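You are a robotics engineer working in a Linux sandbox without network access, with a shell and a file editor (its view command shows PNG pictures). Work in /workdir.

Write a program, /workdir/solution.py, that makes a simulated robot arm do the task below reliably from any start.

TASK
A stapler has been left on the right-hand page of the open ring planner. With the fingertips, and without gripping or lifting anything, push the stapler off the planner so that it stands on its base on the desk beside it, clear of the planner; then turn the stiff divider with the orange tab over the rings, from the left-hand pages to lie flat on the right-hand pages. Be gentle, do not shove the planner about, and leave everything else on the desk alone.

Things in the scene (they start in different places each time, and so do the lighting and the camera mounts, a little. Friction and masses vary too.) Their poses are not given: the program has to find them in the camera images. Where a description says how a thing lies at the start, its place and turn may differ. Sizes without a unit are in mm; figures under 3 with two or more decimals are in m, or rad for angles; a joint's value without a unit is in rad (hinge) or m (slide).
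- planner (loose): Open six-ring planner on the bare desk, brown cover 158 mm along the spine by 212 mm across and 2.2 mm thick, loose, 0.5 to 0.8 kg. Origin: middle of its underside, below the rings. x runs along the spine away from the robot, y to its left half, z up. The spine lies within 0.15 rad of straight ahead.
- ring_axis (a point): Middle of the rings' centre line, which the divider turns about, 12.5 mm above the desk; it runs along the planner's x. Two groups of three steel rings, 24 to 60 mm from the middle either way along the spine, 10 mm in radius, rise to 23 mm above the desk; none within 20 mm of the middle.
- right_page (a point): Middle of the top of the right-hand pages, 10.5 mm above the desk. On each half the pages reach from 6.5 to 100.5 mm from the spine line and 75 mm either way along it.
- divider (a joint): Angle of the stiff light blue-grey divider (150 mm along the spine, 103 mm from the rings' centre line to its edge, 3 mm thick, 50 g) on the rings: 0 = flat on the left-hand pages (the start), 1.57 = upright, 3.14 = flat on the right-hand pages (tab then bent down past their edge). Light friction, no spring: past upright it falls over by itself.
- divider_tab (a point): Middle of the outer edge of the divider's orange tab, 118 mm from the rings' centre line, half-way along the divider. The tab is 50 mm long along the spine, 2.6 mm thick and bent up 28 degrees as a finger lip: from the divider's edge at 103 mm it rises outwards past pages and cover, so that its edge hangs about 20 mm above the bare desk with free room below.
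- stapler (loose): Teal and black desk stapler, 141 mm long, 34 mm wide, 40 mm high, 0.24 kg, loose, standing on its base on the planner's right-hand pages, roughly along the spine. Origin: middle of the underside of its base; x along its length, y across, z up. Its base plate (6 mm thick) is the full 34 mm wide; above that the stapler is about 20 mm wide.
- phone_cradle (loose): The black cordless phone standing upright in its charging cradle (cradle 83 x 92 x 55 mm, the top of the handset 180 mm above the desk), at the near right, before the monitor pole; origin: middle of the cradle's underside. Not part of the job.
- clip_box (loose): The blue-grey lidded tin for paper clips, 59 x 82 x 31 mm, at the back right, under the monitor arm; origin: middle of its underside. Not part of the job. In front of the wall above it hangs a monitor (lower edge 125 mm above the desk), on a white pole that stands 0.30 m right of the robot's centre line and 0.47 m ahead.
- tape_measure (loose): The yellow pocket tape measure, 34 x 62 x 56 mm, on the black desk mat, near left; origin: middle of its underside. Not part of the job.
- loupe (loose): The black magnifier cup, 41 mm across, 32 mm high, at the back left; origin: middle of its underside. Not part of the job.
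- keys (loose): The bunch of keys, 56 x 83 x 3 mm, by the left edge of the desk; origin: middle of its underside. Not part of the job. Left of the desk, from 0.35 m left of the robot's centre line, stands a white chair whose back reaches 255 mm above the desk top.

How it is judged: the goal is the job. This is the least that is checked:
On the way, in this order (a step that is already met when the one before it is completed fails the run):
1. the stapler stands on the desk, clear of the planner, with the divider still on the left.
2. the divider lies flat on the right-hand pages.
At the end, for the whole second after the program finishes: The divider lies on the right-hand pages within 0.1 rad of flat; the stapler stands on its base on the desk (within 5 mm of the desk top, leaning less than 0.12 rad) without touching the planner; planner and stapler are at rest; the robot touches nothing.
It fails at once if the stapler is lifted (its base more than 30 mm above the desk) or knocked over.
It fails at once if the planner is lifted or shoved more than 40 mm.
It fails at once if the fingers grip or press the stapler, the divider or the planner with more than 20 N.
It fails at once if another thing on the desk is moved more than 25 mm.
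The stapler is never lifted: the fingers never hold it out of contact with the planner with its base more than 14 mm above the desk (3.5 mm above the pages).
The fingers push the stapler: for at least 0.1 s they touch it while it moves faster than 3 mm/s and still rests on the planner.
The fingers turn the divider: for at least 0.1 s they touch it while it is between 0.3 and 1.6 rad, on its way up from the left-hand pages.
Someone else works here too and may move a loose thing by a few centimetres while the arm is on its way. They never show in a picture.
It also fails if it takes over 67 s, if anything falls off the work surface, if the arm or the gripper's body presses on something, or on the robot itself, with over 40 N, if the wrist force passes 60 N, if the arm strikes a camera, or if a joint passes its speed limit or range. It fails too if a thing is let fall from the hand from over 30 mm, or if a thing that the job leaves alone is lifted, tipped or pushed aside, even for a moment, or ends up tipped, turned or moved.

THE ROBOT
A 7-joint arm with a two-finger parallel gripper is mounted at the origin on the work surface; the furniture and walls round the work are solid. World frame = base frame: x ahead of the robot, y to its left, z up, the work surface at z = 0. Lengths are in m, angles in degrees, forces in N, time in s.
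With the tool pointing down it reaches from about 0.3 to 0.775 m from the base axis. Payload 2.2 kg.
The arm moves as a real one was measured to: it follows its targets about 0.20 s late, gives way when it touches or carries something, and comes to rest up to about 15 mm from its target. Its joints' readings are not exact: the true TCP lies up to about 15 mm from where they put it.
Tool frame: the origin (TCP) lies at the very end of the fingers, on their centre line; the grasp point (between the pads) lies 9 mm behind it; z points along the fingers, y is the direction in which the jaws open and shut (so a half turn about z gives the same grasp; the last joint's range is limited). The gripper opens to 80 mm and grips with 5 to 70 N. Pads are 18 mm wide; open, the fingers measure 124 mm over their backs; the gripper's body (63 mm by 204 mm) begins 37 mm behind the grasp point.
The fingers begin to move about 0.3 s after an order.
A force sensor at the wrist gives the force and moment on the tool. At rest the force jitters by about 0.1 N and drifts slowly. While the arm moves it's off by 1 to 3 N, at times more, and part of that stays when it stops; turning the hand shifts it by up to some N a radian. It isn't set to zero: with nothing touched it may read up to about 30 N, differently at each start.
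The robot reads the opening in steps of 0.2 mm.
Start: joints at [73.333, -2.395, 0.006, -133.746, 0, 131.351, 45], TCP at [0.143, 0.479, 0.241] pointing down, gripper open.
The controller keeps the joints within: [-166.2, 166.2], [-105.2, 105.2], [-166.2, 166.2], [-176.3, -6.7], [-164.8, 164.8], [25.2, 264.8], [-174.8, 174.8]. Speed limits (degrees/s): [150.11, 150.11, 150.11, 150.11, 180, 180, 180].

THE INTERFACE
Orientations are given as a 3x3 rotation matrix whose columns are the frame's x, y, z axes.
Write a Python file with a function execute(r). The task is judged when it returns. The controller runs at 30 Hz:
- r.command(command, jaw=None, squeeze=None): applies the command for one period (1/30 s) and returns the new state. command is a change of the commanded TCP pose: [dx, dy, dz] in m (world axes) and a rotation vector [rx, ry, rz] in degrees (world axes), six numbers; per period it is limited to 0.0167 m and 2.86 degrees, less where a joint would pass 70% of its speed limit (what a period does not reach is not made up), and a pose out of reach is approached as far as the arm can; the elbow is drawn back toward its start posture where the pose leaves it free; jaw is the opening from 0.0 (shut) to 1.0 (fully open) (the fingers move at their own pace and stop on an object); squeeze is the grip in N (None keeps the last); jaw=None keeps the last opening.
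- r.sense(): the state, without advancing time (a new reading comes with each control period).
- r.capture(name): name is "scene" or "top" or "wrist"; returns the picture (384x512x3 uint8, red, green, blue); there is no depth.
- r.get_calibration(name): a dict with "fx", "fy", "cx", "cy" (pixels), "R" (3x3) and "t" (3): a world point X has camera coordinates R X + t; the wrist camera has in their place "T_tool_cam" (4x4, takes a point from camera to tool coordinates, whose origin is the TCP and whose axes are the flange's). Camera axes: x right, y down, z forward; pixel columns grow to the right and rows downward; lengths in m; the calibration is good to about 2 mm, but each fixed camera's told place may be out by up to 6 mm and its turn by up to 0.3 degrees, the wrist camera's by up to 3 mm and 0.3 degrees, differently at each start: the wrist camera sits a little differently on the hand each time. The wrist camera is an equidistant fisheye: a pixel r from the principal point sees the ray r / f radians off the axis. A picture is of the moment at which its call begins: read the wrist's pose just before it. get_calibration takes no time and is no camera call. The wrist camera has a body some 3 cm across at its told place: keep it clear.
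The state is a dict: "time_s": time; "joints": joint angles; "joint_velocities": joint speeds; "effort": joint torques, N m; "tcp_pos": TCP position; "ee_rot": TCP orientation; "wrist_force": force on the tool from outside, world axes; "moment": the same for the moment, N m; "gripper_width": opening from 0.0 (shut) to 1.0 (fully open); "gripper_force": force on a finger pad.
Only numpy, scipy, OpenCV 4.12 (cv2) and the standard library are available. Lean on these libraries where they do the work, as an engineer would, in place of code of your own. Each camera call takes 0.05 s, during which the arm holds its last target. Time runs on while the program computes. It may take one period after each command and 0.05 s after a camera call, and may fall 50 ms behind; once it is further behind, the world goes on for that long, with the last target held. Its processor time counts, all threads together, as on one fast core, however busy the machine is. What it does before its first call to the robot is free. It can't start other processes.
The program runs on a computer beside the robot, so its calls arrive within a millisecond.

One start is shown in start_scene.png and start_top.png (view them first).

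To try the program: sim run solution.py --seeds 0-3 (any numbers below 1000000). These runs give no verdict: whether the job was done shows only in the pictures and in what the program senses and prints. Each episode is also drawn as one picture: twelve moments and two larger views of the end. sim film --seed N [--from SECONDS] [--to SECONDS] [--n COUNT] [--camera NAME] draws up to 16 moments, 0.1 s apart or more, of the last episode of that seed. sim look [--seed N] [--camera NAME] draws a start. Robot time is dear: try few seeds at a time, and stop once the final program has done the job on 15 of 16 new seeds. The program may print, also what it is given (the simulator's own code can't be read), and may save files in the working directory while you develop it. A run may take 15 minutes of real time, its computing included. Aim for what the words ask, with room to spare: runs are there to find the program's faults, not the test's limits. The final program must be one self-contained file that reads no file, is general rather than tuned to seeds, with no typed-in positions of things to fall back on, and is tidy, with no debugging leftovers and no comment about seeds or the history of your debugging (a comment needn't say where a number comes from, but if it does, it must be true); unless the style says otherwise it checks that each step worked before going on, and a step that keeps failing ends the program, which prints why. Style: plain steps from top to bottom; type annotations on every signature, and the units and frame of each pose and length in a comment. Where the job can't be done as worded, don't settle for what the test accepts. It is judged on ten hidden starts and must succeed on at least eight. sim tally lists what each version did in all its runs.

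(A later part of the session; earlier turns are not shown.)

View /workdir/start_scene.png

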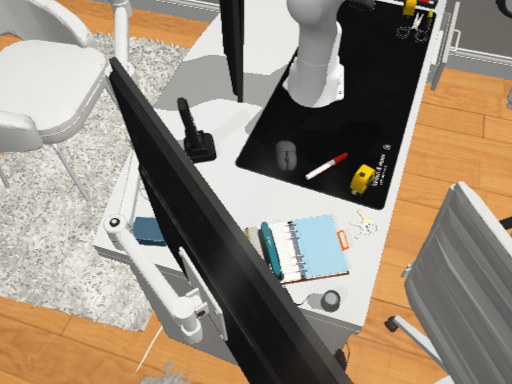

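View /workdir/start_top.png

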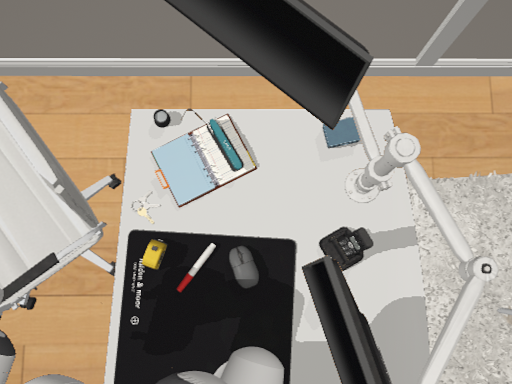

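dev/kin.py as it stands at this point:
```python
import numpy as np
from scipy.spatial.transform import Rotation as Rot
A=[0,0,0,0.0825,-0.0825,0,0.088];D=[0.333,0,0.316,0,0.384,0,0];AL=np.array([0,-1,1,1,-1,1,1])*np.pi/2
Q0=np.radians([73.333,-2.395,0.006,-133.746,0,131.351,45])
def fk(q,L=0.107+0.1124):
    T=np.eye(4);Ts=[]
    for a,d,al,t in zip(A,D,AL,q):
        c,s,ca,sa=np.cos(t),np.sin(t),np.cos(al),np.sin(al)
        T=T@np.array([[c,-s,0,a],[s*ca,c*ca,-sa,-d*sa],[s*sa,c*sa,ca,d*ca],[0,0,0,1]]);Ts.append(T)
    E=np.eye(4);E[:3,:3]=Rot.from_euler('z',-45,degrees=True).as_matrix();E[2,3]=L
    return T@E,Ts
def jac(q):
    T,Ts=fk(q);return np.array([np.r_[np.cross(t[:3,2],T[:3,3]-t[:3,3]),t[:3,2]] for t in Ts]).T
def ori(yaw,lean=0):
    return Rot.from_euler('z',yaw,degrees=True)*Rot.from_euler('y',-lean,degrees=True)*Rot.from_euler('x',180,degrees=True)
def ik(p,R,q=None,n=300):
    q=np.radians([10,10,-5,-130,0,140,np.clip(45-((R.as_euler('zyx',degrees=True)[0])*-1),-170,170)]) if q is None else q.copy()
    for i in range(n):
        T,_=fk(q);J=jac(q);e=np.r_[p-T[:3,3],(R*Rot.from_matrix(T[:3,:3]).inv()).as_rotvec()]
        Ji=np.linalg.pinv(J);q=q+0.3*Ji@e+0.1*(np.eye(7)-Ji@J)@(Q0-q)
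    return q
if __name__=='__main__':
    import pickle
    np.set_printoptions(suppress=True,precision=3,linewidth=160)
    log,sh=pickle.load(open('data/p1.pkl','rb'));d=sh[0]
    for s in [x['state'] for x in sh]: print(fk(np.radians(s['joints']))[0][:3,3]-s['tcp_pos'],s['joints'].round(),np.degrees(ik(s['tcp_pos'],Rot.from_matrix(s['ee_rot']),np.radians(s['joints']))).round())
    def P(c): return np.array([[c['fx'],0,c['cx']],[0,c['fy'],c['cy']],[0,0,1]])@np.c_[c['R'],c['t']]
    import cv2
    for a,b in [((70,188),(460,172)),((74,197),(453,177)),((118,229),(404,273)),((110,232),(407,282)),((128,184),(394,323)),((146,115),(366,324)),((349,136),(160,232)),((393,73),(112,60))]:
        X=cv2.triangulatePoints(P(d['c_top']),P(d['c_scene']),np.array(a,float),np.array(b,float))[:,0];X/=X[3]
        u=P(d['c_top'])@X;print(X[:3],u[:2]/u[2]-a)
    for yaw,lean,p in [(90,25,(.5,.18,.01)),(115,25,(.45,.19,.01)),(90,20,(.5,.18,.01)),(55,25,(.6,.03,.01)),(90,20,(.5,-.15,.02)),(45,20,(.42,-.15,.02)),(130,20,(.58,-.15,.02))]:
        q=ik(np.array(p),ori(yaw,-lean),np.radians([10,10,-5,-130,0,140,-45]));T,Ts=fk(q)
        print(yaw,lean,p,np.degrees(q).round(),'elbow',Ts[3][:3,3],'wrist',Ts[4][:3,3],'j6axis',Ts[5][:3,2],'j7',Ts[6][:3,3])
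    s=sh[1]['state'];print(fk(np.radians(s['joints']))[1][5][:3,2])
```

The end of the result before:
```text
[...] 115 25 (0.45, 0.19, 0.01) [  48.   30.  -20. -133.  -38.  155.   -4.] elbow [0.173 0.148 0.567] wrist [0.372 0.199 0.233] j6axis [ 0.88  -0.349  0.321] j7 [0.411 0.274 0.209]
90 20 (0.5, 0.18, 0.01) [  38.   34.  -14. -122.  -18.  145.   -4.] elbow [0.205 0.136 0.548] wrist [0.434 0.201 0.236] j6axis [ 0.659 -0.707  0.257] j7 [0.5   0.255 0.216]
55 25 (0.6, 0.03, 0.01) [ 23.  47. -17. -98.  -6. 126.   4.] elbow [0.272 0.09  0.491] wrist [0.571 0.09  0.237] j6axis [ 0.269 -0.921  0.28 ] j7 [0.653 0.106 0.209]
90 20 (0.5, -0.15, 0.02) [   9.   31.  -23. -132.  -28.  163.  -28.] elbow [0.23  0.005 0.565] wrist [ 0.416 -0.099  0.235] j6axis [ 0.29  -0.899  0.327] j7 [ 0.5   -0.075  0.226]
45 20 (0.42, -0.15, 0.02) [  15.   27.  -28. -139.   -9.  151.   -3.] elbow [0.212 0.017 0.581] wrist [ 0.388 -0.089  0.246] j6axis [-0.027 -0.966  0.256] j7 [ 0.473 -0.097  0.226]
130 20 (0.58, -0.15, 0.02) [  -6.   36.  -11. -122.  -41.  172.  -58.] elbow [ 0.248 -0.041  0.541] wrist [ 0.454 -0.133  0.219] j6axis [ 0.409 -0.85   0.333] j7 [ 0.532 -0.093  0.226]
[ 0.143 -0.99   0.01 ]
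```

```bash
cd /workdir; cat > dev/col.py <<'E'
import cv2,numpy as np,pickle
ims=[]
for i in [1]+list(range(3,26)):
    a=cv2.imread(f'pics/look_{i}.png')[...,::-1].astype(np.float32)
    desk=np.median(a[150:240,150:350].reshape(-1,3),0)
    b=a/desk
    g=b.mean(2); sat=(b.max(2)-b.min(2))
    o=np.zeros(a.shape,np.uint8)+255
    o[g<0.7]=(200,200,200);o[g<0.6]=(140,140,255);o[g<0.5]=(90,90,90);o[g<0.35]=0
    o[(sat>0.2)]=(0,200,255)
    teal=((b[...,1]-b[...,0])>0.13*(b[...,1]+b[...,0])+0.03)&((b[...,1]-b[...,0])>1.5*(b[...,2]-b[...,1]))
    o[teal]=(0,160,0)
    o=o[70:330,90:420].copy();cv2.putText(o,str(i+2),(5,20),0,0.7,(0,0,255),2);ims.append(o)
cv2.imwrite('/tmp/m.png',np.vstack([np.hstack(ims[i:i+4]) for i in range(0,24,4)]))
log,sh=pickle.load(open('data/p1.pkl','rb'))
w=sh[2]['wrist']
for n,(u,v) in dict(desk=(60,230),deskshadow=(370,120),div=(200,220),divsh=(200,150),teal=(130,28),tealsh=(280,22),page=(140,85),pagesh=(250,85),base=(150,54),tab=(205,263),plate=(200,123)).items():print(n,w[v-1:v+2,u-1:u+2].reshape(-1,3).mean(0).round())
E
python3 dev/col.py
```

View /tmp/m.png

```text
desk [69. 64. 59.]
deskshadow [78. 75. 72.]
div [115. 141. 152.]
divsh [52. 65. 71.]
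teal [32. 84. 87.]
tealsh [15. 41. 42.]
page [200. 192. 177.]
pagesh [98. 95. 86.]
base [32. 31. 30.]
tab [182.  80.   1.]
plate [69. 68. 68.]
```

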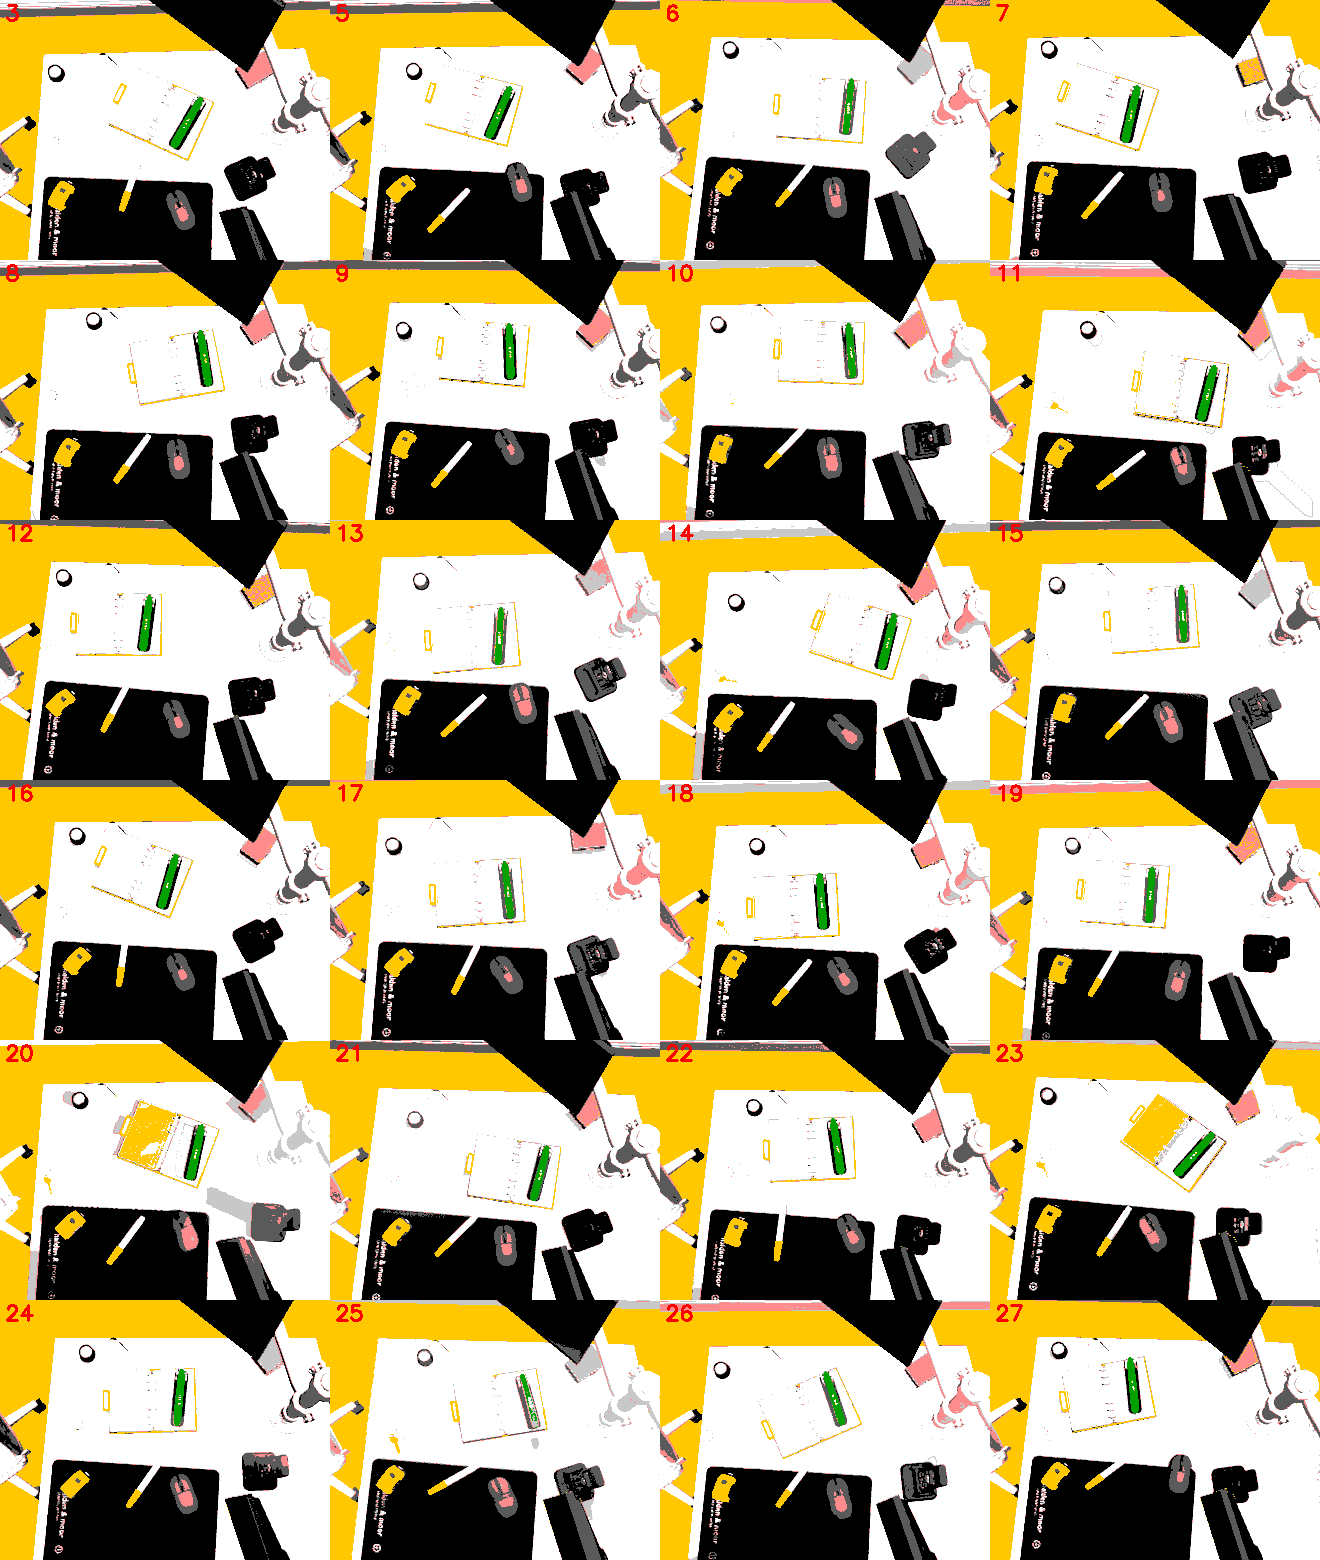

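```bash
cd /workdir; cat > solution.py <<'E'
"""Push the stapler off the ring planner, then turn the divider over the rings.

Lengths are in m, angles in rad, forces in N and times in s, unless a name or comment says otherwise.
Frames:
  world    the robot's base frame as the joint readings give it: x ahead, y left, z up.
  planner  origin under the middle of the rings, x along the spine, y to the left half, z up.
  stapler  origin under the middle of its base, x along its length away from the robot, z up.
  tool     origin at the end of the fingers (TCP), z along them, y the way the jaws open.
A "pose" is (x, y, z, yaw) of a level frame in its parent frame.

The hand works with its long side along the spine and leans to the left, with the wrist camera on the
left. The fingertips then lead every push, and hand and camera stay away from the monitor.
"""
import itertools
from collections import deque
from dataclasses import dataclass
from typing import Any, Optional, Sequence

import cv2
import numpy as np
from scipy.ndimage import binary_fill_holes, distance_transform_edt, gaussian_filter1d, map_coordinates
from scipy.optimize import least_squares
from scipy.spatial.transform import Rotation, Slerp

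Array = np.ndarray
ToolPose = tuple[Array, Rotation]  # TCP position (m) and tool orientation, world frame

# The planner (m, planner frame).
COVER_HALF = np.array([0.079, 0.106])  # half size in x and y
PAGE_EDGE_Y, PAGE_TOP_Z = 0.1005, 0.0105
RING_AXIS_Z = 0.0125
DIVIDER_HALF_X, DIVIDER_EDGE_Y, DIVIDER_TOP_Z = 0.075, 0.103, 0.014
TAB_HALF_X, TAB_EDGE_Y, TAB_UNDER_Z, TAB_TOP_Z = 0.025, 0.1186, 0.0193, 0.0215

# The stapler (m, stapler frame).
BASE_HALF = np.array([0.0705, 0.017])  # half size of the base plate in x and y
BODY_HALF_Y = 0.010
TEAL_Z = 0.030  # middle of the teal top

# Fixed furniture (m, world frame).
POLE_XY, POLE_FOOT_RADIUS = np.array([0.47, -0.30]), 0.05
MONITOR_EDGE_Z = 0.125

# The hand (m, tool frame).
TIP_HALF_X, TIP_THICKNESS, JAW_TRAVEL = 0.009, 0.014, 0.080

# The job.
PUSH_LEAN, TURN_LEAN = np.radians(15), np.radians(24)  # of the tool from vertical
PUSH_TIP_Z = PAGE_TOP_Z + 0.006  # lowest point of the fingertips while pushing, m above the desk
TURN_TIP_Z = 0.005  # lowest point of the fingertips under the tab, m above the desk
LANDING_GAP, LEAST_GAP = 0.009, 0.003  # aimed for and accepted between stapler and planner, m
AMPLE_ROOM, LEAST_ROOM = 0.025, 0.002  # wished for and required round other things, m
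MOVED = 0.012  # a thing found this far from where it was seen has been moved, m
ATTEMPTS = 3
LAST_ATTEMPT_S = 48.0  # a later attempt would not finish in time

# The controller.
PERIOD = 1 / 30
LAG_PERIODS = 6  # how late the arm follows its targets
GAIN_P, GAIN_I = 0.8, 5.0  # on the pose error; no unit and 1/s
TOUCH_FORCE, BUMP_FORCE = 2.5, 12.0


class StepFailed(Exception):
    """A step did not work; the message says why."""


# ---------------------------------------------------------------- geometry

def place(pose: Array, points: Any) -> Array:
    """Points (m) of the frame at `pose`, in the parent frame."""
    return Rotation.from_euler("z", pose[3]).apply(np.array(points, float)) + pose[:3]


def compose(outer: Array, inner: Any) -> Array:
    """Pose `inner`, given in the frame at pose `outer`, in the parent frame of `outer`."""
    return np.append(place(outer, inner[:3]), outer[3] + inner[3])


def relative(outer: Array, pose: Array) -> Array:
    """`pose` in the frame at pose `outer`; both are given in the same frame."""
    return np.append(Rotation.from_euler("z", -outer[3]).apply(pose[:3] - outer[:3]), pose[3] - outer[3])


def hand_at(frame: Array, x: float, y: float, z: float, lean: float) -> ToolPose:
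    """Tool pose with the jaws along the x of `frame` (a world pose), leaning towards its +y.

    In that frame (m): x is the middle of the jaws, y the fingertips' leading (right) edge, z their lowest point.
    """
    tcp = place(frame, [x, y + TIP_HALF_X * np.cos(lean), z + TIP_HALF_X * np.sin(lean)])
    return tcp, Rotation.from_euler("xyz", [np.pi, lean, frame[3] + np.pi / 2])


def box_points(x: Sequence[float], y: Sequence[float], z: Sequence[float]) -> Array:
    """All combinations of the given coordinates (m), as points."""
    return np.array(list(itertools.product(x, y, z)))


# Outlines for checking room (m): the stapler in its frame; hand, wrist camera and wrist in the tool frame.
STAPLER_OUTLINE = box_points(np.linspace(-1, 1, 15) * BASE_HALF[0], [-BASE_HALF[1], BASE_HALF[1]], [0.0])
HAND_OUTLINE = np.vstack([
    box_points([-0.025, 0.025], np.linspace(-0.103, 0.103, 13), [-0.046, -0.11]),
    box_points([0.057, 0.087], [-0.039, -0.009], [-0.092]),
    box_points([-0.045, 0.045], [-0.03, 0.03], [-0.14, -0.22]),
])


# ---------------------------------------------------------------- the arm

class Arm:
    """Follows tool paths with feedback on the measured pose, which takes out the joints' friction."""

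    def __init__(self, robot: Any) -> None:
        self.robot = robot
        self.state = robot.sense()
        self.targets = deque([self.pose()], maxlen=LAG_PERIODS)
        self.forces = deque([self.state["wrist_force"]], maxlen=4)  # N, world axes
        self.error = np.zeros(6)  # m and rad, world axes
        self.jaw = 1.0  # share of the full opening

    def pose(self) -> ToolPose:
        return np.array(self.state["tcp_pos"]), Rotation.from_matrix(self.state["ee_rot"])

    def force(self) -> Array:
        return np.mean(self.forces, axis=0)

    def step(self, target: ToolPose) -> None:
        """Spend one period on the way to `target`."""
        def difference(a: ToolPose, b: ToolPose) -> Array:
            return np.append(a[0] - b[0], (a[1] * b[1].inv()).as_rotvec())

        error = difference(self.targets[0], self.pose())
        change = difference(target, self.targets[-1]) + GAIN_P * (error - self.error) + GAIN_I * PERIOD * error
        self.error = error
        self.targets.append(target)
        self.state = self.robot.command(np.append(change[:3], np.degrees(change[3:])), jaw=self.jaw)
        self.forces.append(self.state["wrist_force"])

    def hold(self, seconds: float) -> None:
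        for _ in range(round(seconds / PERIOD)):
            self.step(self.targets[-1])

    def follow(self, path: Sequence[ToolPose], speed: float, force_limit: float) -> bool:
        """Go through `path` at a mean `speed` (m/s). False if the force changed by `force_limit` and stopped it."""
        positions = np.array([self.targets[-1][0]] + [pose[0] for pose in path])
        rotations = Rotation.concatenate([self.targets[-1][1]] + [pose[1] for pose in path])
        turns = (rotations[1:] * rotations[:-1].inv()).magnitude()
        legs = np.maximum(np.linalg.norm(np.diff(positions, axis=0), axis=1) / speed, turns / 0.6)  # s
        knots = np.append(0, np.cumsum(legs + 1e-6))
        turn = Slerp(knots, rotations)
        count = int(max(knots[-1], 0.4) / PERIOD)
        rest = self.force()
        for u in np.arange(1, count + 1) / count:
            along = knots[-1] * min(u * u * (3 - 2 * u), 1.0)
            self.step((np.array([np.interp(along, knots, axis) for axis in positions.T]), turn(along)))
            if np.linalg.norm(self.force() - rest) > force_limit:
                self.targets.extend([self.pose()] * LAG_PERIODS)
                return False
        return True

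    def move(self, path: Sequence[ToolPose], speed: float, settle: float = 0.0) -> None:
        """Go through `path` at a mean `speed` (m/s), then wait `settle` s."""
        if not self.follow(path, speed, BUMP_FORCE):
            raise StepFailed("the hand met an unexpected resistance")
        self.hold(settle)

    def rise(self, z: float) -> None:
        """Draw the fingers back along their own axis until the TCP is at height `z` (m, world)."""
        position, rotation = self.targets[-1]
        axis = rotation.apply([0, 0, 1])
        if position[2] < z:
            self.follow([(position + axis * (z - position[2]) / axis[2], rotation)], 0.08, np.inf)

    def touch(self, expected: ToolPose) -> float:
        """Feel for a surface that should stop the tool at `expected`. How much higher (m) it was met."""
        position, rotation = expected
        reach = np.array([0, 0, 0.010])
        self.move([(position + reach, rotation)], 0.06, settle=0.4)
        if self.follow([(position - 1.5 * reach, rotation)], 0.010, TOUCH_FORCE):
            raise StepFailed("the fingers did not find the planner's top")
        return self.pose()[0][2] - position[2]


# ---------------------------------------------------------------- seeing

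class View:
    """One white-balanced picture (the desk is about 1, 1, 1) and where it was taken from."""

    def __init__(self, robot: Any, name: str) -> None:
        state, calibration = robot.sense(), robot.get_calibration(name)
        image = robot.capture(name).astype(np.float32)
        self.focal = np.array([calibration["fx"], calibration["fy"]])  # pixels
        self.centre = np.array([calibration["cx"], calibration["cy"]])  # pixels
        self.on_wrist = name == "wrist"
        if self.on_wrist:
            self.mount = np.array(calibration["T_tool_cam"])
            self.axes = state["ee_rot"] @ self.mount[:3, :3]  # columns: the camera's axes, world frame
            self.origin = state["ee_rot"] @ self.mount[:3, 3] + state["tcp_pos"]  # m, world frame
        else:
            self.axes = np.array(calibration["R"]).T
            self.origin = -self.axes @ calibration["t"]
        colours = image[60:280:3, 100:412:3].reshape(-1, 3)
        pale = colours[colours[:, 2] < 1.12 * colours[:, 0]]  # not the divider
        pale = pale[pale.min(axis=1) >= np.percentile(pale.min(axis=1), 60)]
        self.image = image / np.median(pale, axis=0)

    def project(self, points: Array) -> Array:
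        """Pixels (column, row) of world points (m)."""
        local = (points - self.origin) @ self.axes
        side = np.linalg.norm(local[..., :2], axis=-1, keepdims=True) + 1e-12
        spread = np.arctan2(side, local[..., 2:]) if self.on_wrist else side / local[..., 2:]
        return self.centre + self.focal * local[..., :2] / side * spread

    def rays(self, pixels: Array) -> Array:
        """Unit rays of pixels (column, row), camera frame."""
        flat = (pixels - self.centre) / self.focal
        spread = np.linalg.norm(flat, axis=-1, keepdims=True) + 1e-12
        angle = spread if self.on_wrist else np.arctan(spread)
        return np.concatenate([flat / spread * np.sin(angle), np.cos(angle)], axis=-1)

    def lift(self, pixels: Array, z: float) -> Array:
        """World points (m) at height `z` (m) that the pixels show."""
        rays = self.rays(pixels) @ self.axes.T
        return self.origin + rays * (z - self.origin[2]) / np.minimum(rays[..., 2:], -1e-3)

    def shows_scene(self, pixels: Array) -> Array:
        """Which pixels of a wrist picture lie inside it and clear of the hand and the open fingers."""
        rays = self.rays(pixels) @ self.mount[:3, :3].T
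        x, y, _ = (self.mount[:3, 3] - rays * self.mount[2, 3] / rays[:, 2:]).T  # m, tool frame at z = 0
        inside = np.all((pixels > 4) & (pixels < np.array(self.image.shape[1::-1]) - 5), axis=1)
        return inside & ((x > 0.018) | ((np.abs(y) < 0.032) & (x > -0.03)))


@dataclass
class Edge:
    """A straight edge (m, in its thing's frame) across which a colour measure falls along `outward`."""
    start: Sequence[float]
    end: Sequence[float]
    outward: Sequence[float]


def find_patch(view: View, mask: Array, z: float, size: Sequence[float], name: str) -> Array:
    """World pose, x along its length, of the patch of `mask` that measures `size` (m) at height `z` (m)."""
    mask = cv2.morphologyEx(mask.astype(np.uint8), cv2.MORPH_OPEN, np.ones((3, 3)))
    mask = cv2.morphologyEx(mask, cv2.MORPH_CLOSE, np.ones((5, 5)))
    best, least_misfit = None, 0.035
    for contour in cv2.findContours(mask, cv2.RETR_EXTERNAL, cv2.CHAIN_APPROX_NONE)[0]:
        if len(contour) < 50:
            continue
        outline = view.lift(contour[:, 0].astype(float), z)[:, :2]
        centre, sides, degrees = cv2.minAreaRect(outline.astype(np.float32))
        yaw = np.radians(degrees if sides[0] > sides[1] else degrees + 90)
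        misfit = np.hypot(max(sides) - size[0], min(sides) - size[1])
        if misfit < least_misfit:
            best, least_misfit = np.array([*centre, z, (yaw + np.pi / 2) % np.pi - np.pi / 2]), misfit
    if best is None:
        raise StepFailed(f"the {name} is not to be seen")
    return best


def fit_edges(view: View, measure: Array, edges: Sequence[Edge], guess: Array, slack: Sequence[float],
              least_step: float, name: str) -> Array:
    """World pose near `guess` that lays `edges` on steps of at least `least_step` in the picture `measure`.

    `slack` says how far each of x, y, z (m) and yaw (rad) of the guess may be out, in the thing's own frame.
    """
    counts = [int(np.linalg.norm(np.subtract(edge.end, edge.start)) / 0.003) for edge in edges]
    points = np.vstack([np.linspace(edge.start, edge.end, n) for edge, n in zip(edges, counts)])
    along = np.repeat([np.subtract(edge.end, edge.start) for edge in edges], counts, axis=0)
    outward = np.repeat([edge.outward for edge in edges], counts, axis=0)
    change = np.zeros(4)
    for reach in (0.010, 0.005, 0.003):  # m searched either side of each edge
        pose = compose(guess, change)
        pixels = view.project(place(pose, points))
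        normal = (view.project(place(pose, points + 0.01 * along)) - pixels) @ [[0, 1], [-1, 0]]
        normal /= np.linalg.norm(normal, axis=1, keepdims=True)
        normal *= np.sum((view.project(place(pose, points + reach * outward)) - pixels) * normal, axis=1)[:, None]
        offsets = np.linspace(-1, 1, 61)
        samples = pixels[:, None] + offsets[None, :, None] * normal[:, None]
        profiles = map_coordinates(measure, [samples[..., 1], samples[..., 0]], order=1, mode="nearest")
        length = np.linalg.norm(normal, axis=1)  # pixels
        falls = -gaussian_filter1d(profiles, 24 / np.median(length), axis=1, order=1, mode="nearest")
        found = samples[np.arange(len(points)), falls.argmax(axis=1)]
        good = (3 * falls.max(axis=1) * 30 / length > least_step) & view.shows_scene(found)
        normal /= length[:, None]

        def misses(trial: Array) -> Array:
            seen = view.project(place(compose(guess, trial), points[good])) - found[good]
            return np.append(np.sum(seen * normal[good], axis=1), trial / slack)  # pixels, then the priors

        if good.sum() < 20:
            raise StepFailed(f"too little of the {name} is to be seen")
        fit = least_squares(misses, change, loss="soft_l1", f_scale=0.5, x_scale=slack)
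        change = fit.x
    if np.sum(np.abs(fit.fun[:-4]) < 1.5) < 0.4 * len(points):
        raise StepFailed(f"the picture does not match the {name}")
    return compose(guess, change)


def blueness(view: View) -> Array:
    return view.image[..., 2] - view.image[..., 0]


def find_teal(view: View, base_z: float) -> Array:
    """Rough world pose of the stapler from its teal top, if its base is at height `base_z` (m, world)."""
    red, green, blue = np.moveaxis(view.image, 2, 0)
    teal = (green - red) - 1.5 * np.abs(blue - green) > 0.05
    return find_patch(view, teal, base_z + TEAL_Z, (0.138, 0.026), "stapler") - [0, 0, TEAL_Z, 0]


def find_stapler(view: View, base_z: float) -> Array:
    """World pose of the stapler in a wrist picture from its left, if its base is at height `base_z` (m, world)."""
    edge = Edge((-0.058, BASE_HALF[1], 0), (0.058, BASE_HALF[1], 0), (0, 1, 0))
    darkness = -np.log(view.image.mean(axis=2) + 0.15)
    return fit_edges(view, darkness, [edge], find_teal(view, base_z), (1e-5, 0.01, 1e-5, 0.1), 0.2, "stapler")


def find_divider(view: View, desk_z: float) -> Array:
    """Rough world pose of the middle of the divider, lying flat on a desk at height `desk_z` (m, world)."""
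    red, green, blue = np.moveaxis(view.image, 2, 0)
    pale_blue = (blue - red > 0.05 * (blue + red) + 0.015) & (blue - green > 0.2 * (blue - red))
    return find_patch(view, pale_blue, desk_z + DIVIDER_TOP_Z, (0.150, 0.097), "divider")


def fit_planner(view: View, guess: Array) -> Array:
    """World pose of the planner near `guess`, from the divider and its tab lying on the left half."""
    x, y, z = DIVIDER_HALF_X, DIVIDER_EDGE_Y, DIVIDER_TOP_Z
    tab_z = (TAB_UNDER_Z + TAB_TOP_Z) / 2
    edges = [Edge((-0.02, TAB_EDGE_Y, tab_z), (0.02, TAB_EDGE_Y, tab_z), (0, -1, 0))]
    for side in (-1, 1):
        edges.append(Edge((side * x, 0.018, z), (side * x, y - 0.004, z), (side, 0, 0)))
        edges.append(Edge((side * 0.031, y, z), (side * (x - 0.004), y, z), (0, 1, 0)))
    return fit_edges(view, blueness(view), edges, guess, (0.02, 0.02, 0.02, 0.2), 0.04, "planner")


class Clutter:
    """Where the other things stand, from a top picture without the arm in it."""

    def __init__(self, view: View) -> None:
        self.view = view
        self.stapler = find_teal(view, PAGE_TOP_Z)  # pose as the top camera has it
        self.shift = np.zeros(3)  # m, from the world frame to the top camera's idea of it
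        brightness = view.image.mean(axis=2)
        coloured = np.ptp(view.image, axis=2) > 0.2
        things = (brightness < 0.6) | coloured | ((brightness < 0.8) & (blueness(view) > 0.08))
        rows, columns = np.indices(things.shape)
        ground = view.lift(np.dstack([columns, rows]).astype(float), 0.0)
        things |= np.linalg.norm(ground[..., :2] - POLE_XY, axis=2) < POLE_FOOT_RADIUS

        # Thin lines (the planner's rim), the stapler and the divider are not in the way.
        things = cv2.morphologyEx(things.astype(np.uint8), cv2.MORPH_OPEN, np.ones((4, 4)))
        own = place(self.stapler, [[-0.08, -0.03, 0.02], [0.08, -0.03, 0.02], [0.08, 0.18, 0], [-0.08, 0.18, 0]])
        cv2.fillConvexPoly(things, view.project(own).round().astype(np.int32), 0)

        # The hand passes over the mat and what lies on it, except for the yellow tape measure.
        core = cv2.erode(binary_fill_holes(things & ~coloured).astype(np.uint8), np.ones((13, 13)))
        _, labels = cv2.connectedComponents(core)
        mat = labels == np.bincount(labels[(labels > 0) & (ground[..., 0] < self.stapler[0])]).argmax()
        mat = cv2.dilate(mat.astype(np.uint8), np.ones((21, 21))) > 0
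        yellow = (view.image[..., 1] - view.image[..., 2] > 0.3) & (things > 0)
        self.low_room = self.signed_distance(things > 0)
        self.high_room = self.signed_distance(((things > 0) & ~mat & ~coloured) | yellow)

    @staticmethod
    def signed_distance(mask: Array) -> Array:
        return distance_transform_edt(~mask) - distance_transform_edt(mask)  # pixels

    def align(self, stapler: Array) -> None:
        """Tie the map to the world frame by the stapler's pose there, unless it has been moved meanwhile."""
        shift = np.append(self.stapler[:2] - stapler[:2], 0)
        if np.linalg.norm(shift) < 0.02:
            self.shift = shift

    def room(self, low_points: Array, hands: Sequence[ToolPose]) -> float:
        """Least distance (m) of world points on the desk, and of the hand at these poses, from the other things."""
        high_points = np.vstack([rotation.apply(HAND_OUTLINE) + position for position, rotation in hands])
        least = np.inf
        for points, distances in ((low_points, self.low_room), (high_points, self.high_room)):
            points = np.minimum(points + self.shift, [np.inf, np.inf, MONITOR_EDGE_Z])
            pixels = map_coordinates(distances, self.view.project(points).T[::-1], order=1, mode="nearest")
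            least = min(least, np.min(pixels * (self.view.origin[2] - points[:, 2])) / self.view.focal[0])
        return least


# ---------------------------------------------------------------- the stapler

def landing_gap(stapler: Array) -> float:
    """Gap (m) from the stapler (pose in the planner frame) to the cover, and to the tab once that is turned over."""
    inner_edge = place(stapler, STAPLER_OUTLINE[STAPLER_OUTLINE[:, 1] > 0])
    planner_edge = np.where(np.abs(inner_edge[:, 0]) < TAB_HALF_X + 0.01, TAB_EDGE_Y + 0.001, COVER_HALF[1])
    return float(np.min(-inner_edge[:, 1] - planner_edge))


def survey(arm: Arm, planner: Array, y: float) -> View:
    """Picture from high above the planner (world pose), with the fingertips at `y` (m, planner frame)."""
    arm.move([hand_at(planner, -0.04, y, 0.245, 0.0)], 0.17, settle=0.5)
    return View(arm.robot, "wrist")


def locate(view: View, desk_z: float) -> tuple[Array, Array]:
    """World poses of planner and stapler in a survey picture; `desk_z` is the desk's rough height (m, world)."""
    planner = fit_planner(view, compose(find_divider(view, desk_z), [0, -0.0545, -DIVIDER_TOP_Z, 0]))
    stapler = find_stapler(view, planner[2])
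    if relative(planner, stapler)[1] > -PAGE_EDGE_Y:
        stapler = find_stapler(view, planner[2] + PAGE_TOP_Z)
    return planner, stapler


def pushing_hand(planner: Array, stapler: Array, grip_x: float, back: float = 0.0, z: float = PUSH_TIP_Z) -> ToolPose:
    """Tool pose with both fingers `back` m short of the left side of the stapler (pose in the planner frame).

    `grip_x` is the middle of the jaws (m, stapler frame), `z` the fingertips' height (m, planner frame).
    """
    return hand_at(compose(planner, stapler * [1, 1, 0, 1]), grip_x, BODY_HALF_Y + back, z, PUSH_LEAN)


def stapler_route(start: Array, skew: float, drift: float, end_yaw: float) -> list[Array]:
    """Stapler poses (planner frame) from `start` to beside the planner.

    Pushed off parallel to the pages' edge it would roll over, so it crosses turned by `skew`: one end then
    comes down first and props it. It travels `drift` off its own sideways direction and ends at `end_yaw`.
    """
    route = [start]

    def extend(y: float, yaw: float) -> Array:
        x0, y0, _, yaw0 = route[-1]
        return np.array([x0 + (y0 - y) * np.tan((yaw0 + yaw) / 2 + drift), y, 0, yaw])

    for y in (-PAGE_EDGE_Y + 0.006, -PAGE_EDGE_Y - 0.018):
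        if y < start[1] - 0.005:
            route.append(extend(y, skew))
    end_y = -TAB_EDGE_Y - BASE_HALF[1] - LANDING_GAP
    for _ in range(2):
        end_y -= LANDING_GAP - landing_gap(extend(end_y, end_yaw))
    return route + [extend(end_y, end_yaw)]


def plan_push(planner: Array, start: Array, clutter: Clutter) -> tuple[list[Array], float]:
    """The route from `start` (planner frame) and the jaws' place along the stapler (m) that leave most room."""
    best, best_score, best_room = None, -np.inf, -np.inf
    for skew, drift, end_yaw in itertools.product(*map(np.radians, ([-26, -18, 18, 26], [-14, 0, 14], [-10, 0, 10]))):
        route = stapler_route(start, skew, drift, end_yaw)
        if abs(skew - end_yaw) > np.radians(20):
            continue
        swept = np.vstack([place(compose(planner, pose), STAPLER_OUTLINE) for pose in route[1:]])
        for grip_x in (-0.012, 0.0, 0.010):
            room = clutter.room(swept, [pushing_hand(planner, pose, grip_x) for pose in route])
            effort = abs(skew - start[3]) + abs(skew) + abs(drift) + abs(end_yaw) + 10 * abs(grip_x)
            score = min(room, AMPLE_ROOM) - 0.004 * effort
            if score > best_score:
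                best, best_score, best_room = (route, grip_x), score, room
    if best_room < LEAST_ROOM:
        raise StepFailed("there is no room for the stapler beside the planner")
    return best


def push_stapler(arm: Arm, planner: Array, stapler: Array, clutter: Clutter) -> None:
    """Push the stapler off the planner (world poses) with the two open fingers."""
    start = relative(planner, stapler)
    route, grip_x = plan_push(planner, start, clutter)

    # Look again from just above. A small difference is the arm's own error and holds for the planner too.
    arm.move([pushing_hand(planner, start, grip_x, 0.015, 0.095)], 0.15, settle=0.4)
    seen = find_stapler(View(arm.robot, "wrist"), stapler[2])
    if np.linalg.norm(seen[:2] - stapler[:2]) > MOVED or abs(seen[3] - stapler[3]) > 0.1:
        raise StepFailed("the stapler has been moved")
    planner = planner + np.append(seen[:3] - stapler[:3], 0)

    # Come down between the rings and the stapler, and take the pages' height by touch.
    back = 0.012
    if start[1] > -PAGE_EDGE_Y:
        planner[2] += arm.touch(pushing_hand(planner, start, grip_x, back, PAGE_TOP_Z))
    arm.move([pushing_hand(planner, start, grip_x, back)], 0.05, settle=0.5)

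    arm.move([pushing_hand(planner, pose, grip_x) for pose in route], 0.02, settle=0.5)
    arm.move([pushing_hand(planner, route[-1], grip_x, 0.015, PUSH_TIP_Z + 0.003)], 0.03)


# ---------------------------------------------------------------- the divider

def turning_hand(planner: Array, grip_x: float, radius: float, angle: float) -> ToolPose:
    """Tool pose with the fingertips' leading edge `radius` m from the ring axis and `angle` up from the left pages."""
    edge_above_tip = 2 * TIP_HALF_X * np.sin(TURN_LEAN)
    z = RING_AXIS_Z + radius * np.sin(angle) - edge_above_tip
    return hand_at(planner, grip_x, radius * np.cos(angle), z, TURN_LEAN)


def plan_turn(planner: Array, clutter: Clutter) -> tuple[float, float]:
    """Jaw opening (share) and place along the spine (m, planner frame) with a finger at the tab and most room."""
    def room(jaw: float, grip_x: float) -> float:
        spread = jaw * JAW_TRAVEL / 2 + TIP_THICKNESS
        tips = place(planner, box_points([grip_x - spread, grip_x + spread], [0.12, 0.14], [0.0]))
        sweep = [turning_hand(planner, grip_x, radius, angle) for radius, angle in ((0.125, 0), (0.11, 0), (0.1, 2))]
        return clutter.room(tips, sweep)

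    options = [(0.0, 0.0)] + [(jaw, side * (jaw * JAW_TRAVEL + TIP_THICKNESS) / 2)
                              for jaw in (0.3, 0.65, 1.0) for side in (-1, 1)]
    best = max(options, key=lambda option: min(room(*option), AMPLE_ROOM) - 0.05 * abs(option[1]))
    if room(*best) < LEAST_ROOM:
        raise StepFailed("there is no room for the hand beside the tab")
    return best


def turn_divider(arm: Arm, planner: Array, clutter: Clutter, deeper: float) -> None:
    """Hook the tab with a fingertip and carry the divider past upright; `deeper` (m) is extra reach under the tab."""
    jaw, grip_x = plan_turn(planner, clutter)

    # Look again from just above the tab.
    arm.move([hand_at(planner, 0.0, 0.085, 0.085, TURN_LEAN)], 0.17, settle=0.4)
    seen = fit_planner(View(arm.robot, "wrist"), planner)
    if np.linalg.norm(seen[:2] - planner[:2]) > MOVED:
        raise StepFailed("the planner has been moved")
    planner = seen

    # Take the divider's height by touch.
    arm.jaw = jaw
    planner[2] += arm.touch(hand_at(planner, grip_x / 2, 0.070, DIVIDER_TOP_Z, TURN_LEAN))

    # Step over the tab and slide down beside it along the fingers' slant.
    edge_z = TURN_TIP_Z + 2 * TIP_HALF_X * np.sin(TURN_LEAN)  # leading edge, m, planner frame
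    contact_y = TAB_EDGE_Y - (TAB_UNDER_Z - edge_z) * np.tan(TURN_LEAN)  # where the finger meets the tab
    outside_y = contact_y + 0.008
    arm.move([hand_at(planner, grip_x / 2, 0.075, 0.036, TURN_LEAN),
              hand_at(planner, grip_x, outside_y + 0.03 * np.tan(TURN_LEAN), TURN_TIP_Z + 0.03, TURN_LEAN)], 0.07, 0.2)
    arm.move([hand_at(planner, grip_x, outside_y, TURN_TIP_Z + 0.001, TURN_LEAN)], 0.025, settle=0.4)

    # Reach under the tab, then swing round the rings, working further in as the divider rises.
    radius = contact_y - 0.003 - deeper
    arm.move([hand_at(planner, grip_x, radius, TURN_TIP_Z, TURN_LEAN)], 0.012, settle=0.3)
    angles = np.arange(5, 116, 5)  # degrees
    radii = np.interp(angles, [20, 55], [radius, DIVIDER_EDGE_Y - 0.002])
    arm.move([turning_hand(planner, grip_x, *spot) for spot in zip(radii, np.radians(angles))], 0.042, settle=0.5)


# ---------------------------------------------------------------- the job

def do_job(arm: Arm) -> None:
    clutter = Clutter(View(arm.robot, "top"))
    planner = compose(clutter.stapler, [0, 0.065, -PAGE_TOP_Z, 0])  # first guess

    # Swing in above the height of the chair's back.
    position, rotation = arm.pose()
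    arm.move([(position + [0.06, -0.12, 0.06], rotation), hand_at(planner, -0.04, 0.01, 0.245, 0.0)], 0.2)

    # 1. Push the stapler off, until a look from above shows it clear of the planner.
    trouble, look_y = "the stapler is not clear of the planner", 0.01
    for attempt in range(ATTEMPTS + 1):
        planner, stapler = locate(survey(arm, planner, look_y), planner[2])
        if attempt == 0:
            clutter.align(stapler)
        if landing_gap(relative(planner, stapler)) > LEAST_GAP:
            break
        if attempt == ATTEMPTS or arm.state["time_s"] > LAST_ATTEMPT_S:
            raise StepFailed(trouble)
        try:
            push_stapler(arm, planner, stapler, clutter)
            look_y = -0.02
        except StepFailed as failure:
            trouble = str(failure)
            print(f"Push {attempt + 1} broken off: {trouble}.")
        arm.rise(planner[2] + 0.07)

    # 2. Turn the divider, until a look from above shows it lying on the right half.
    trouble = "the divider did not go over"
    for attempt in range(ATTEMPTS):
        if arm.state["time_s"] > LAST_ATTEMPT_S:
            break
        try:
            turn_divider(arm, planner, clutter, 0.003 * attempt)
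        except StepFailed as failure:
            trouble = str(failure)
            print(f"Turn {attempt + 1} broken off: {trouble}.")
        arm.rise(planner[2] + 0.07)
        arm.jaw = 1.0
        view = survey(arm, planner, -0.02)
        if relative(planner, find_divider(view, planner[2]))[1] < 0:
            gap = landing_gap(relative(planner, find_stapler(view, planner[2])))
            if gap < 0:
                raise StepFailed("the divider is over, but the stapler is not clear of it")
            print(f"Done: the divider lies on the right, the stapler stands {1000 * gap:.0f} mm clear.")
            return
        planner, _ = locate(view, planner[2])
    raise StepFailed(trouble)


def execute(r: Any) -> None:
    try:
        do_job(Arm(r))
    except StepFailed as failure:
        print(f"Stopped: {failure}.")
E
cat > dev/wrap_tail.py <<'E'

# ---- dev logging
import pickle as _pk, time as _tm, traceback as _tb
np.set_printoptions(suppress=True,precision=1,linewidth=170)
_L={'log':[],'shots':[],'ev':[]}
class _R:
    def __init__(s,r): s.r=r
    def sense(s): return s.r.sense()
    def get_calibration(s,n): return s.r.get_calibration(n)
    def capture(s,n):
        st=s.r.sense(); im=s.r.capture(n); _L['shots'].append(dict(name=n,state=st,im=im,cal=s.r.get_calibration(n))); return im
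    def command(s,c,jaw=None):
        st=s.r.command(c,jaw=jaw); _L['log'].append((st,_L['arm'].targets[0][0],_L['arm'].targets[0][1].as_matrix(),np.array(c))); return st
def _fmt(p): return np.r_[np.array(p[:3])*1e3,np.degrees(p[3])]
def _wrap(name,show):
    f=globals()[name]
    def g(*a,**k):
        t=_tm.process_time(); o=f(*a,**k); _L['ev'].append((name,_L['arm'].state['time_s'],o if name!='survey' else None,[x.copy() for x in a if isinstance(x,np.ndarray)]))
        print('%5.1f %s'%(_L['arm'].state['time_s'],name),show(o,a)); return o
    globals()[name]=g
_wrap('locate',lambda o,a:f'planner {_fmt(o[0])} stapler rel {_fmt(relative(*o))} gap {1e3*landing_gap(relative(*o)):.1f}')
_wrap('fit_planner',lambda o,a:f'{_fmt(o)} change {_fmt(relative(a[1],o))}')
_wrap('find_stapler',lambda o,a:f'{_fmt(o)}')
_wrap('plan_push',lambda o,a:f'{[_fmt(p) for p in o[0]]} grip {o[1]} shift {a[2].shift*1e3} top {_fmt(a[2].stapler)} room {1e3*a[2].room(np.vstack([place(compose(a[0],p),STAPLER_OUTLINE) for p in o[0][1:]]),[pushing_hand(a[0],p,o[1]) for p in o[0]]):.0f}')
_wrap('plan_turn',lambda o,a:f'{o}')
_wrap('push_stapler',lambda o,a:'')
_wrap('turn_divider',lambda o,a:'')
_t=Arm.touch
def _touch(s,e):
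    o=_t(s,e); print('%5.1f touch %.1f'%(s.state['time_s'],o*1e3)); _L['ev'].append(('touch',s.state['time_s'],o,[e[0]])); return o
Arm.touch=_touch
_i=Arm.__init__
def _init(s,r): _L['arm']=s; _i(s,r)
Arm.__init__=_init
_ex=execute
def execute(r):
    k=int(abs(r.sense()['wrist_force'][0])*1e5)%100000
    rr=_R(r)
    try: _ex(rr)
    except Exception: _tb.print_exc(file=__import__('sys').stdout)
    rr.capture('top'); _L.pop('arm'); print('key',k)
    _pk.dump(_L,open(f'data/r_{k}.pkl','wb'))
E
cat > dev/offline.py <<'E'
import sys; sys.path.insert(0,'/workdir')
import pickle,glob,cv2,numpy as np,time
import solution as S
from solution import *
np.set_printoptions(suppress=True,precision=1,linewidth=170)
class Fake:
    def __init__(s,im,cal,state=None): s.im,s.cal,s.state=im,cal,state
    def sense(s): return s.state
    def get_calibration(s,n): return s.cal
    def capture(s,n): return s.im
def fmt(p): return np.r_[np.array(p[:3])*1e3,np.degrees(p[3])]
def view(sh): return View(Fake(sh['im'],sh['cal'],sh['state']),sh['name'])
E
cat > dev/t1.py <<'E'
from offline import *
log,sh=pickle.load(open('data/p1.pkl','rb'))
V=[View(Fake(d['wrist'],d['c_wrist'],d['state']),'wrist') for d in sh]
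c=Clutter(View(Fake(sh[0]['top'],sh[0]['c_top']),'top'));print('top',fmt(c.stapler))
pl=None
for i,v in enumerate(V[1:],1):
    print(i,'wb',v.image.max())
    try:
        d=find_divider(v,0); g=compose(d,[0,-0.0545,-DIVIDER_TOP_Z,0]); print('  guess',fmt(g)); pl=g
    except StepFailed as e: print('  ',e)
    try: pl=fit_planner(v,pl); print('  planner',fmt(pl))
    except StepFailed as e: print('  ',e)
    try: print('  teal',fmt(find_teal(v,pl[2]+PAGE_TOP_Z))); st=find_stapler(v,pl[2]+PAGE_TOP_Z);print('  st',fmt(st))
    except StepFailed as e: print('  ',e)
t=time.process_time();r=plan_push(pl,relative(pl,st),c);print([fmt(p) for p in r[0]],r[1],time.process_time()-t);print(plan_turn(pl,c))
cal=pickle.load(open('data/p0_97898.pkl','rb'))['c_top']
ims=[]
for i in [1]+list(range(3,26)):
    im=cv2.imread(f'pics/look_{i}.png')[...,::-1].copy()
    c=Clutter(View(Fake(im,cal),'top'))
    o=im.copy();o[c.low_room<0]=o[c.low_room<0]//2+np.array([0,0,127],np.uint8);o[c.high_room<0]=(255,0,0)
    cv2.polylines(o,[c.view.project(place(c.stapler,STAPLER_OUTLINE)).round().astype(np.int32)],True,(0,255,0))
    ims.append(o[70:330,90:420])
cv2.imwrite('/tmp/m.png',np.vstack([np.hstack(ims[i:i+4]) for i in range(0,24,4)])[...,::-1])
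E
python3 dev/t1.py
```

View /tmp/m.png

```text
top [515.3 -93.2  10.5 -14.3]
1 wb 1.3592814
  guess [541.4 -42.9   0.  -17.1]
  planner [539.7 -43.6   9.4 -17.1]
   the stapler is not to be seen
2 wb 1.3441558
  guess [540.2 -37.3   0.  -16.9]
  planner [537.9 -41.2   6.9 -17. ]
  teal [522.9 -98.6  17.4 -14.2]
  st [522.6 -99.6  17.4 -13.5]
3 wb 1.0801886
  guess [534.1 -51.7   0.  -16.4]
   too little of the planner is to be seen
  teal [523.3 -97.5  10.5 -13.9]
  st [523.3 -97.5  10.5 -13. ]
4 wb 1.325926
  guess [541.2 -43.3   0.  -17. ]
  planner [542.3 -38.6   7.8 -17.1]
  teal [ 526.5 -102.    18.3  -16.1]
  st [ 526.4 -102.2   18.3  -14.6]
5 wb 1.3923076
  guess [539.7 -43.7   0.  -17.1]
  planner [543.6 -34.9   8.3 -15.6]
   the stapler is not to be seen
6 wb 1.3816794
  guess [539.1 -44.2   0.  -17.1]
  planner [542.4 -34.5   8.2 -16.3]
   the stapler is not to be seen
7 wb 1.5
  guess [536.9 -45.8   0.  -18. ]
  planner [538.7 -42.8   5.9 -16.9]
  teal [ 522.1 -105.1   16.4  -16.6]
  st [ 522.  -105.7   16.4  -14.5]
8 wb 1.2648649
  guess [538.1 -49.8   0.  -16.2]
  planner [535.9 -49.1   5.3 -16.8]
  teal [ 523.4 -103.8   15.8  -14.8]
  st [ 523.1 -105.    15.8  -13.6]
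Traceback (most recent call last):
  File "/workdir/dev/t1.py", line 15, in <module>
    t=time.process_time();r=plan_push(pl,relative(pl,st),c);print([fmt(p) for p in r[0]],r[1],time.process_time()-t);print(plan_turn(pl,c))
                            ~~~~~~~~~^^^^^^^^^^^^^^^^^^^^^^
  File "/workdir/solution.py", line 453, in plan_push
    raise StepFailed("there is no room for the stapler beside the planner")
solution.StepFailed: there is no room for the stapler beside the planner
```

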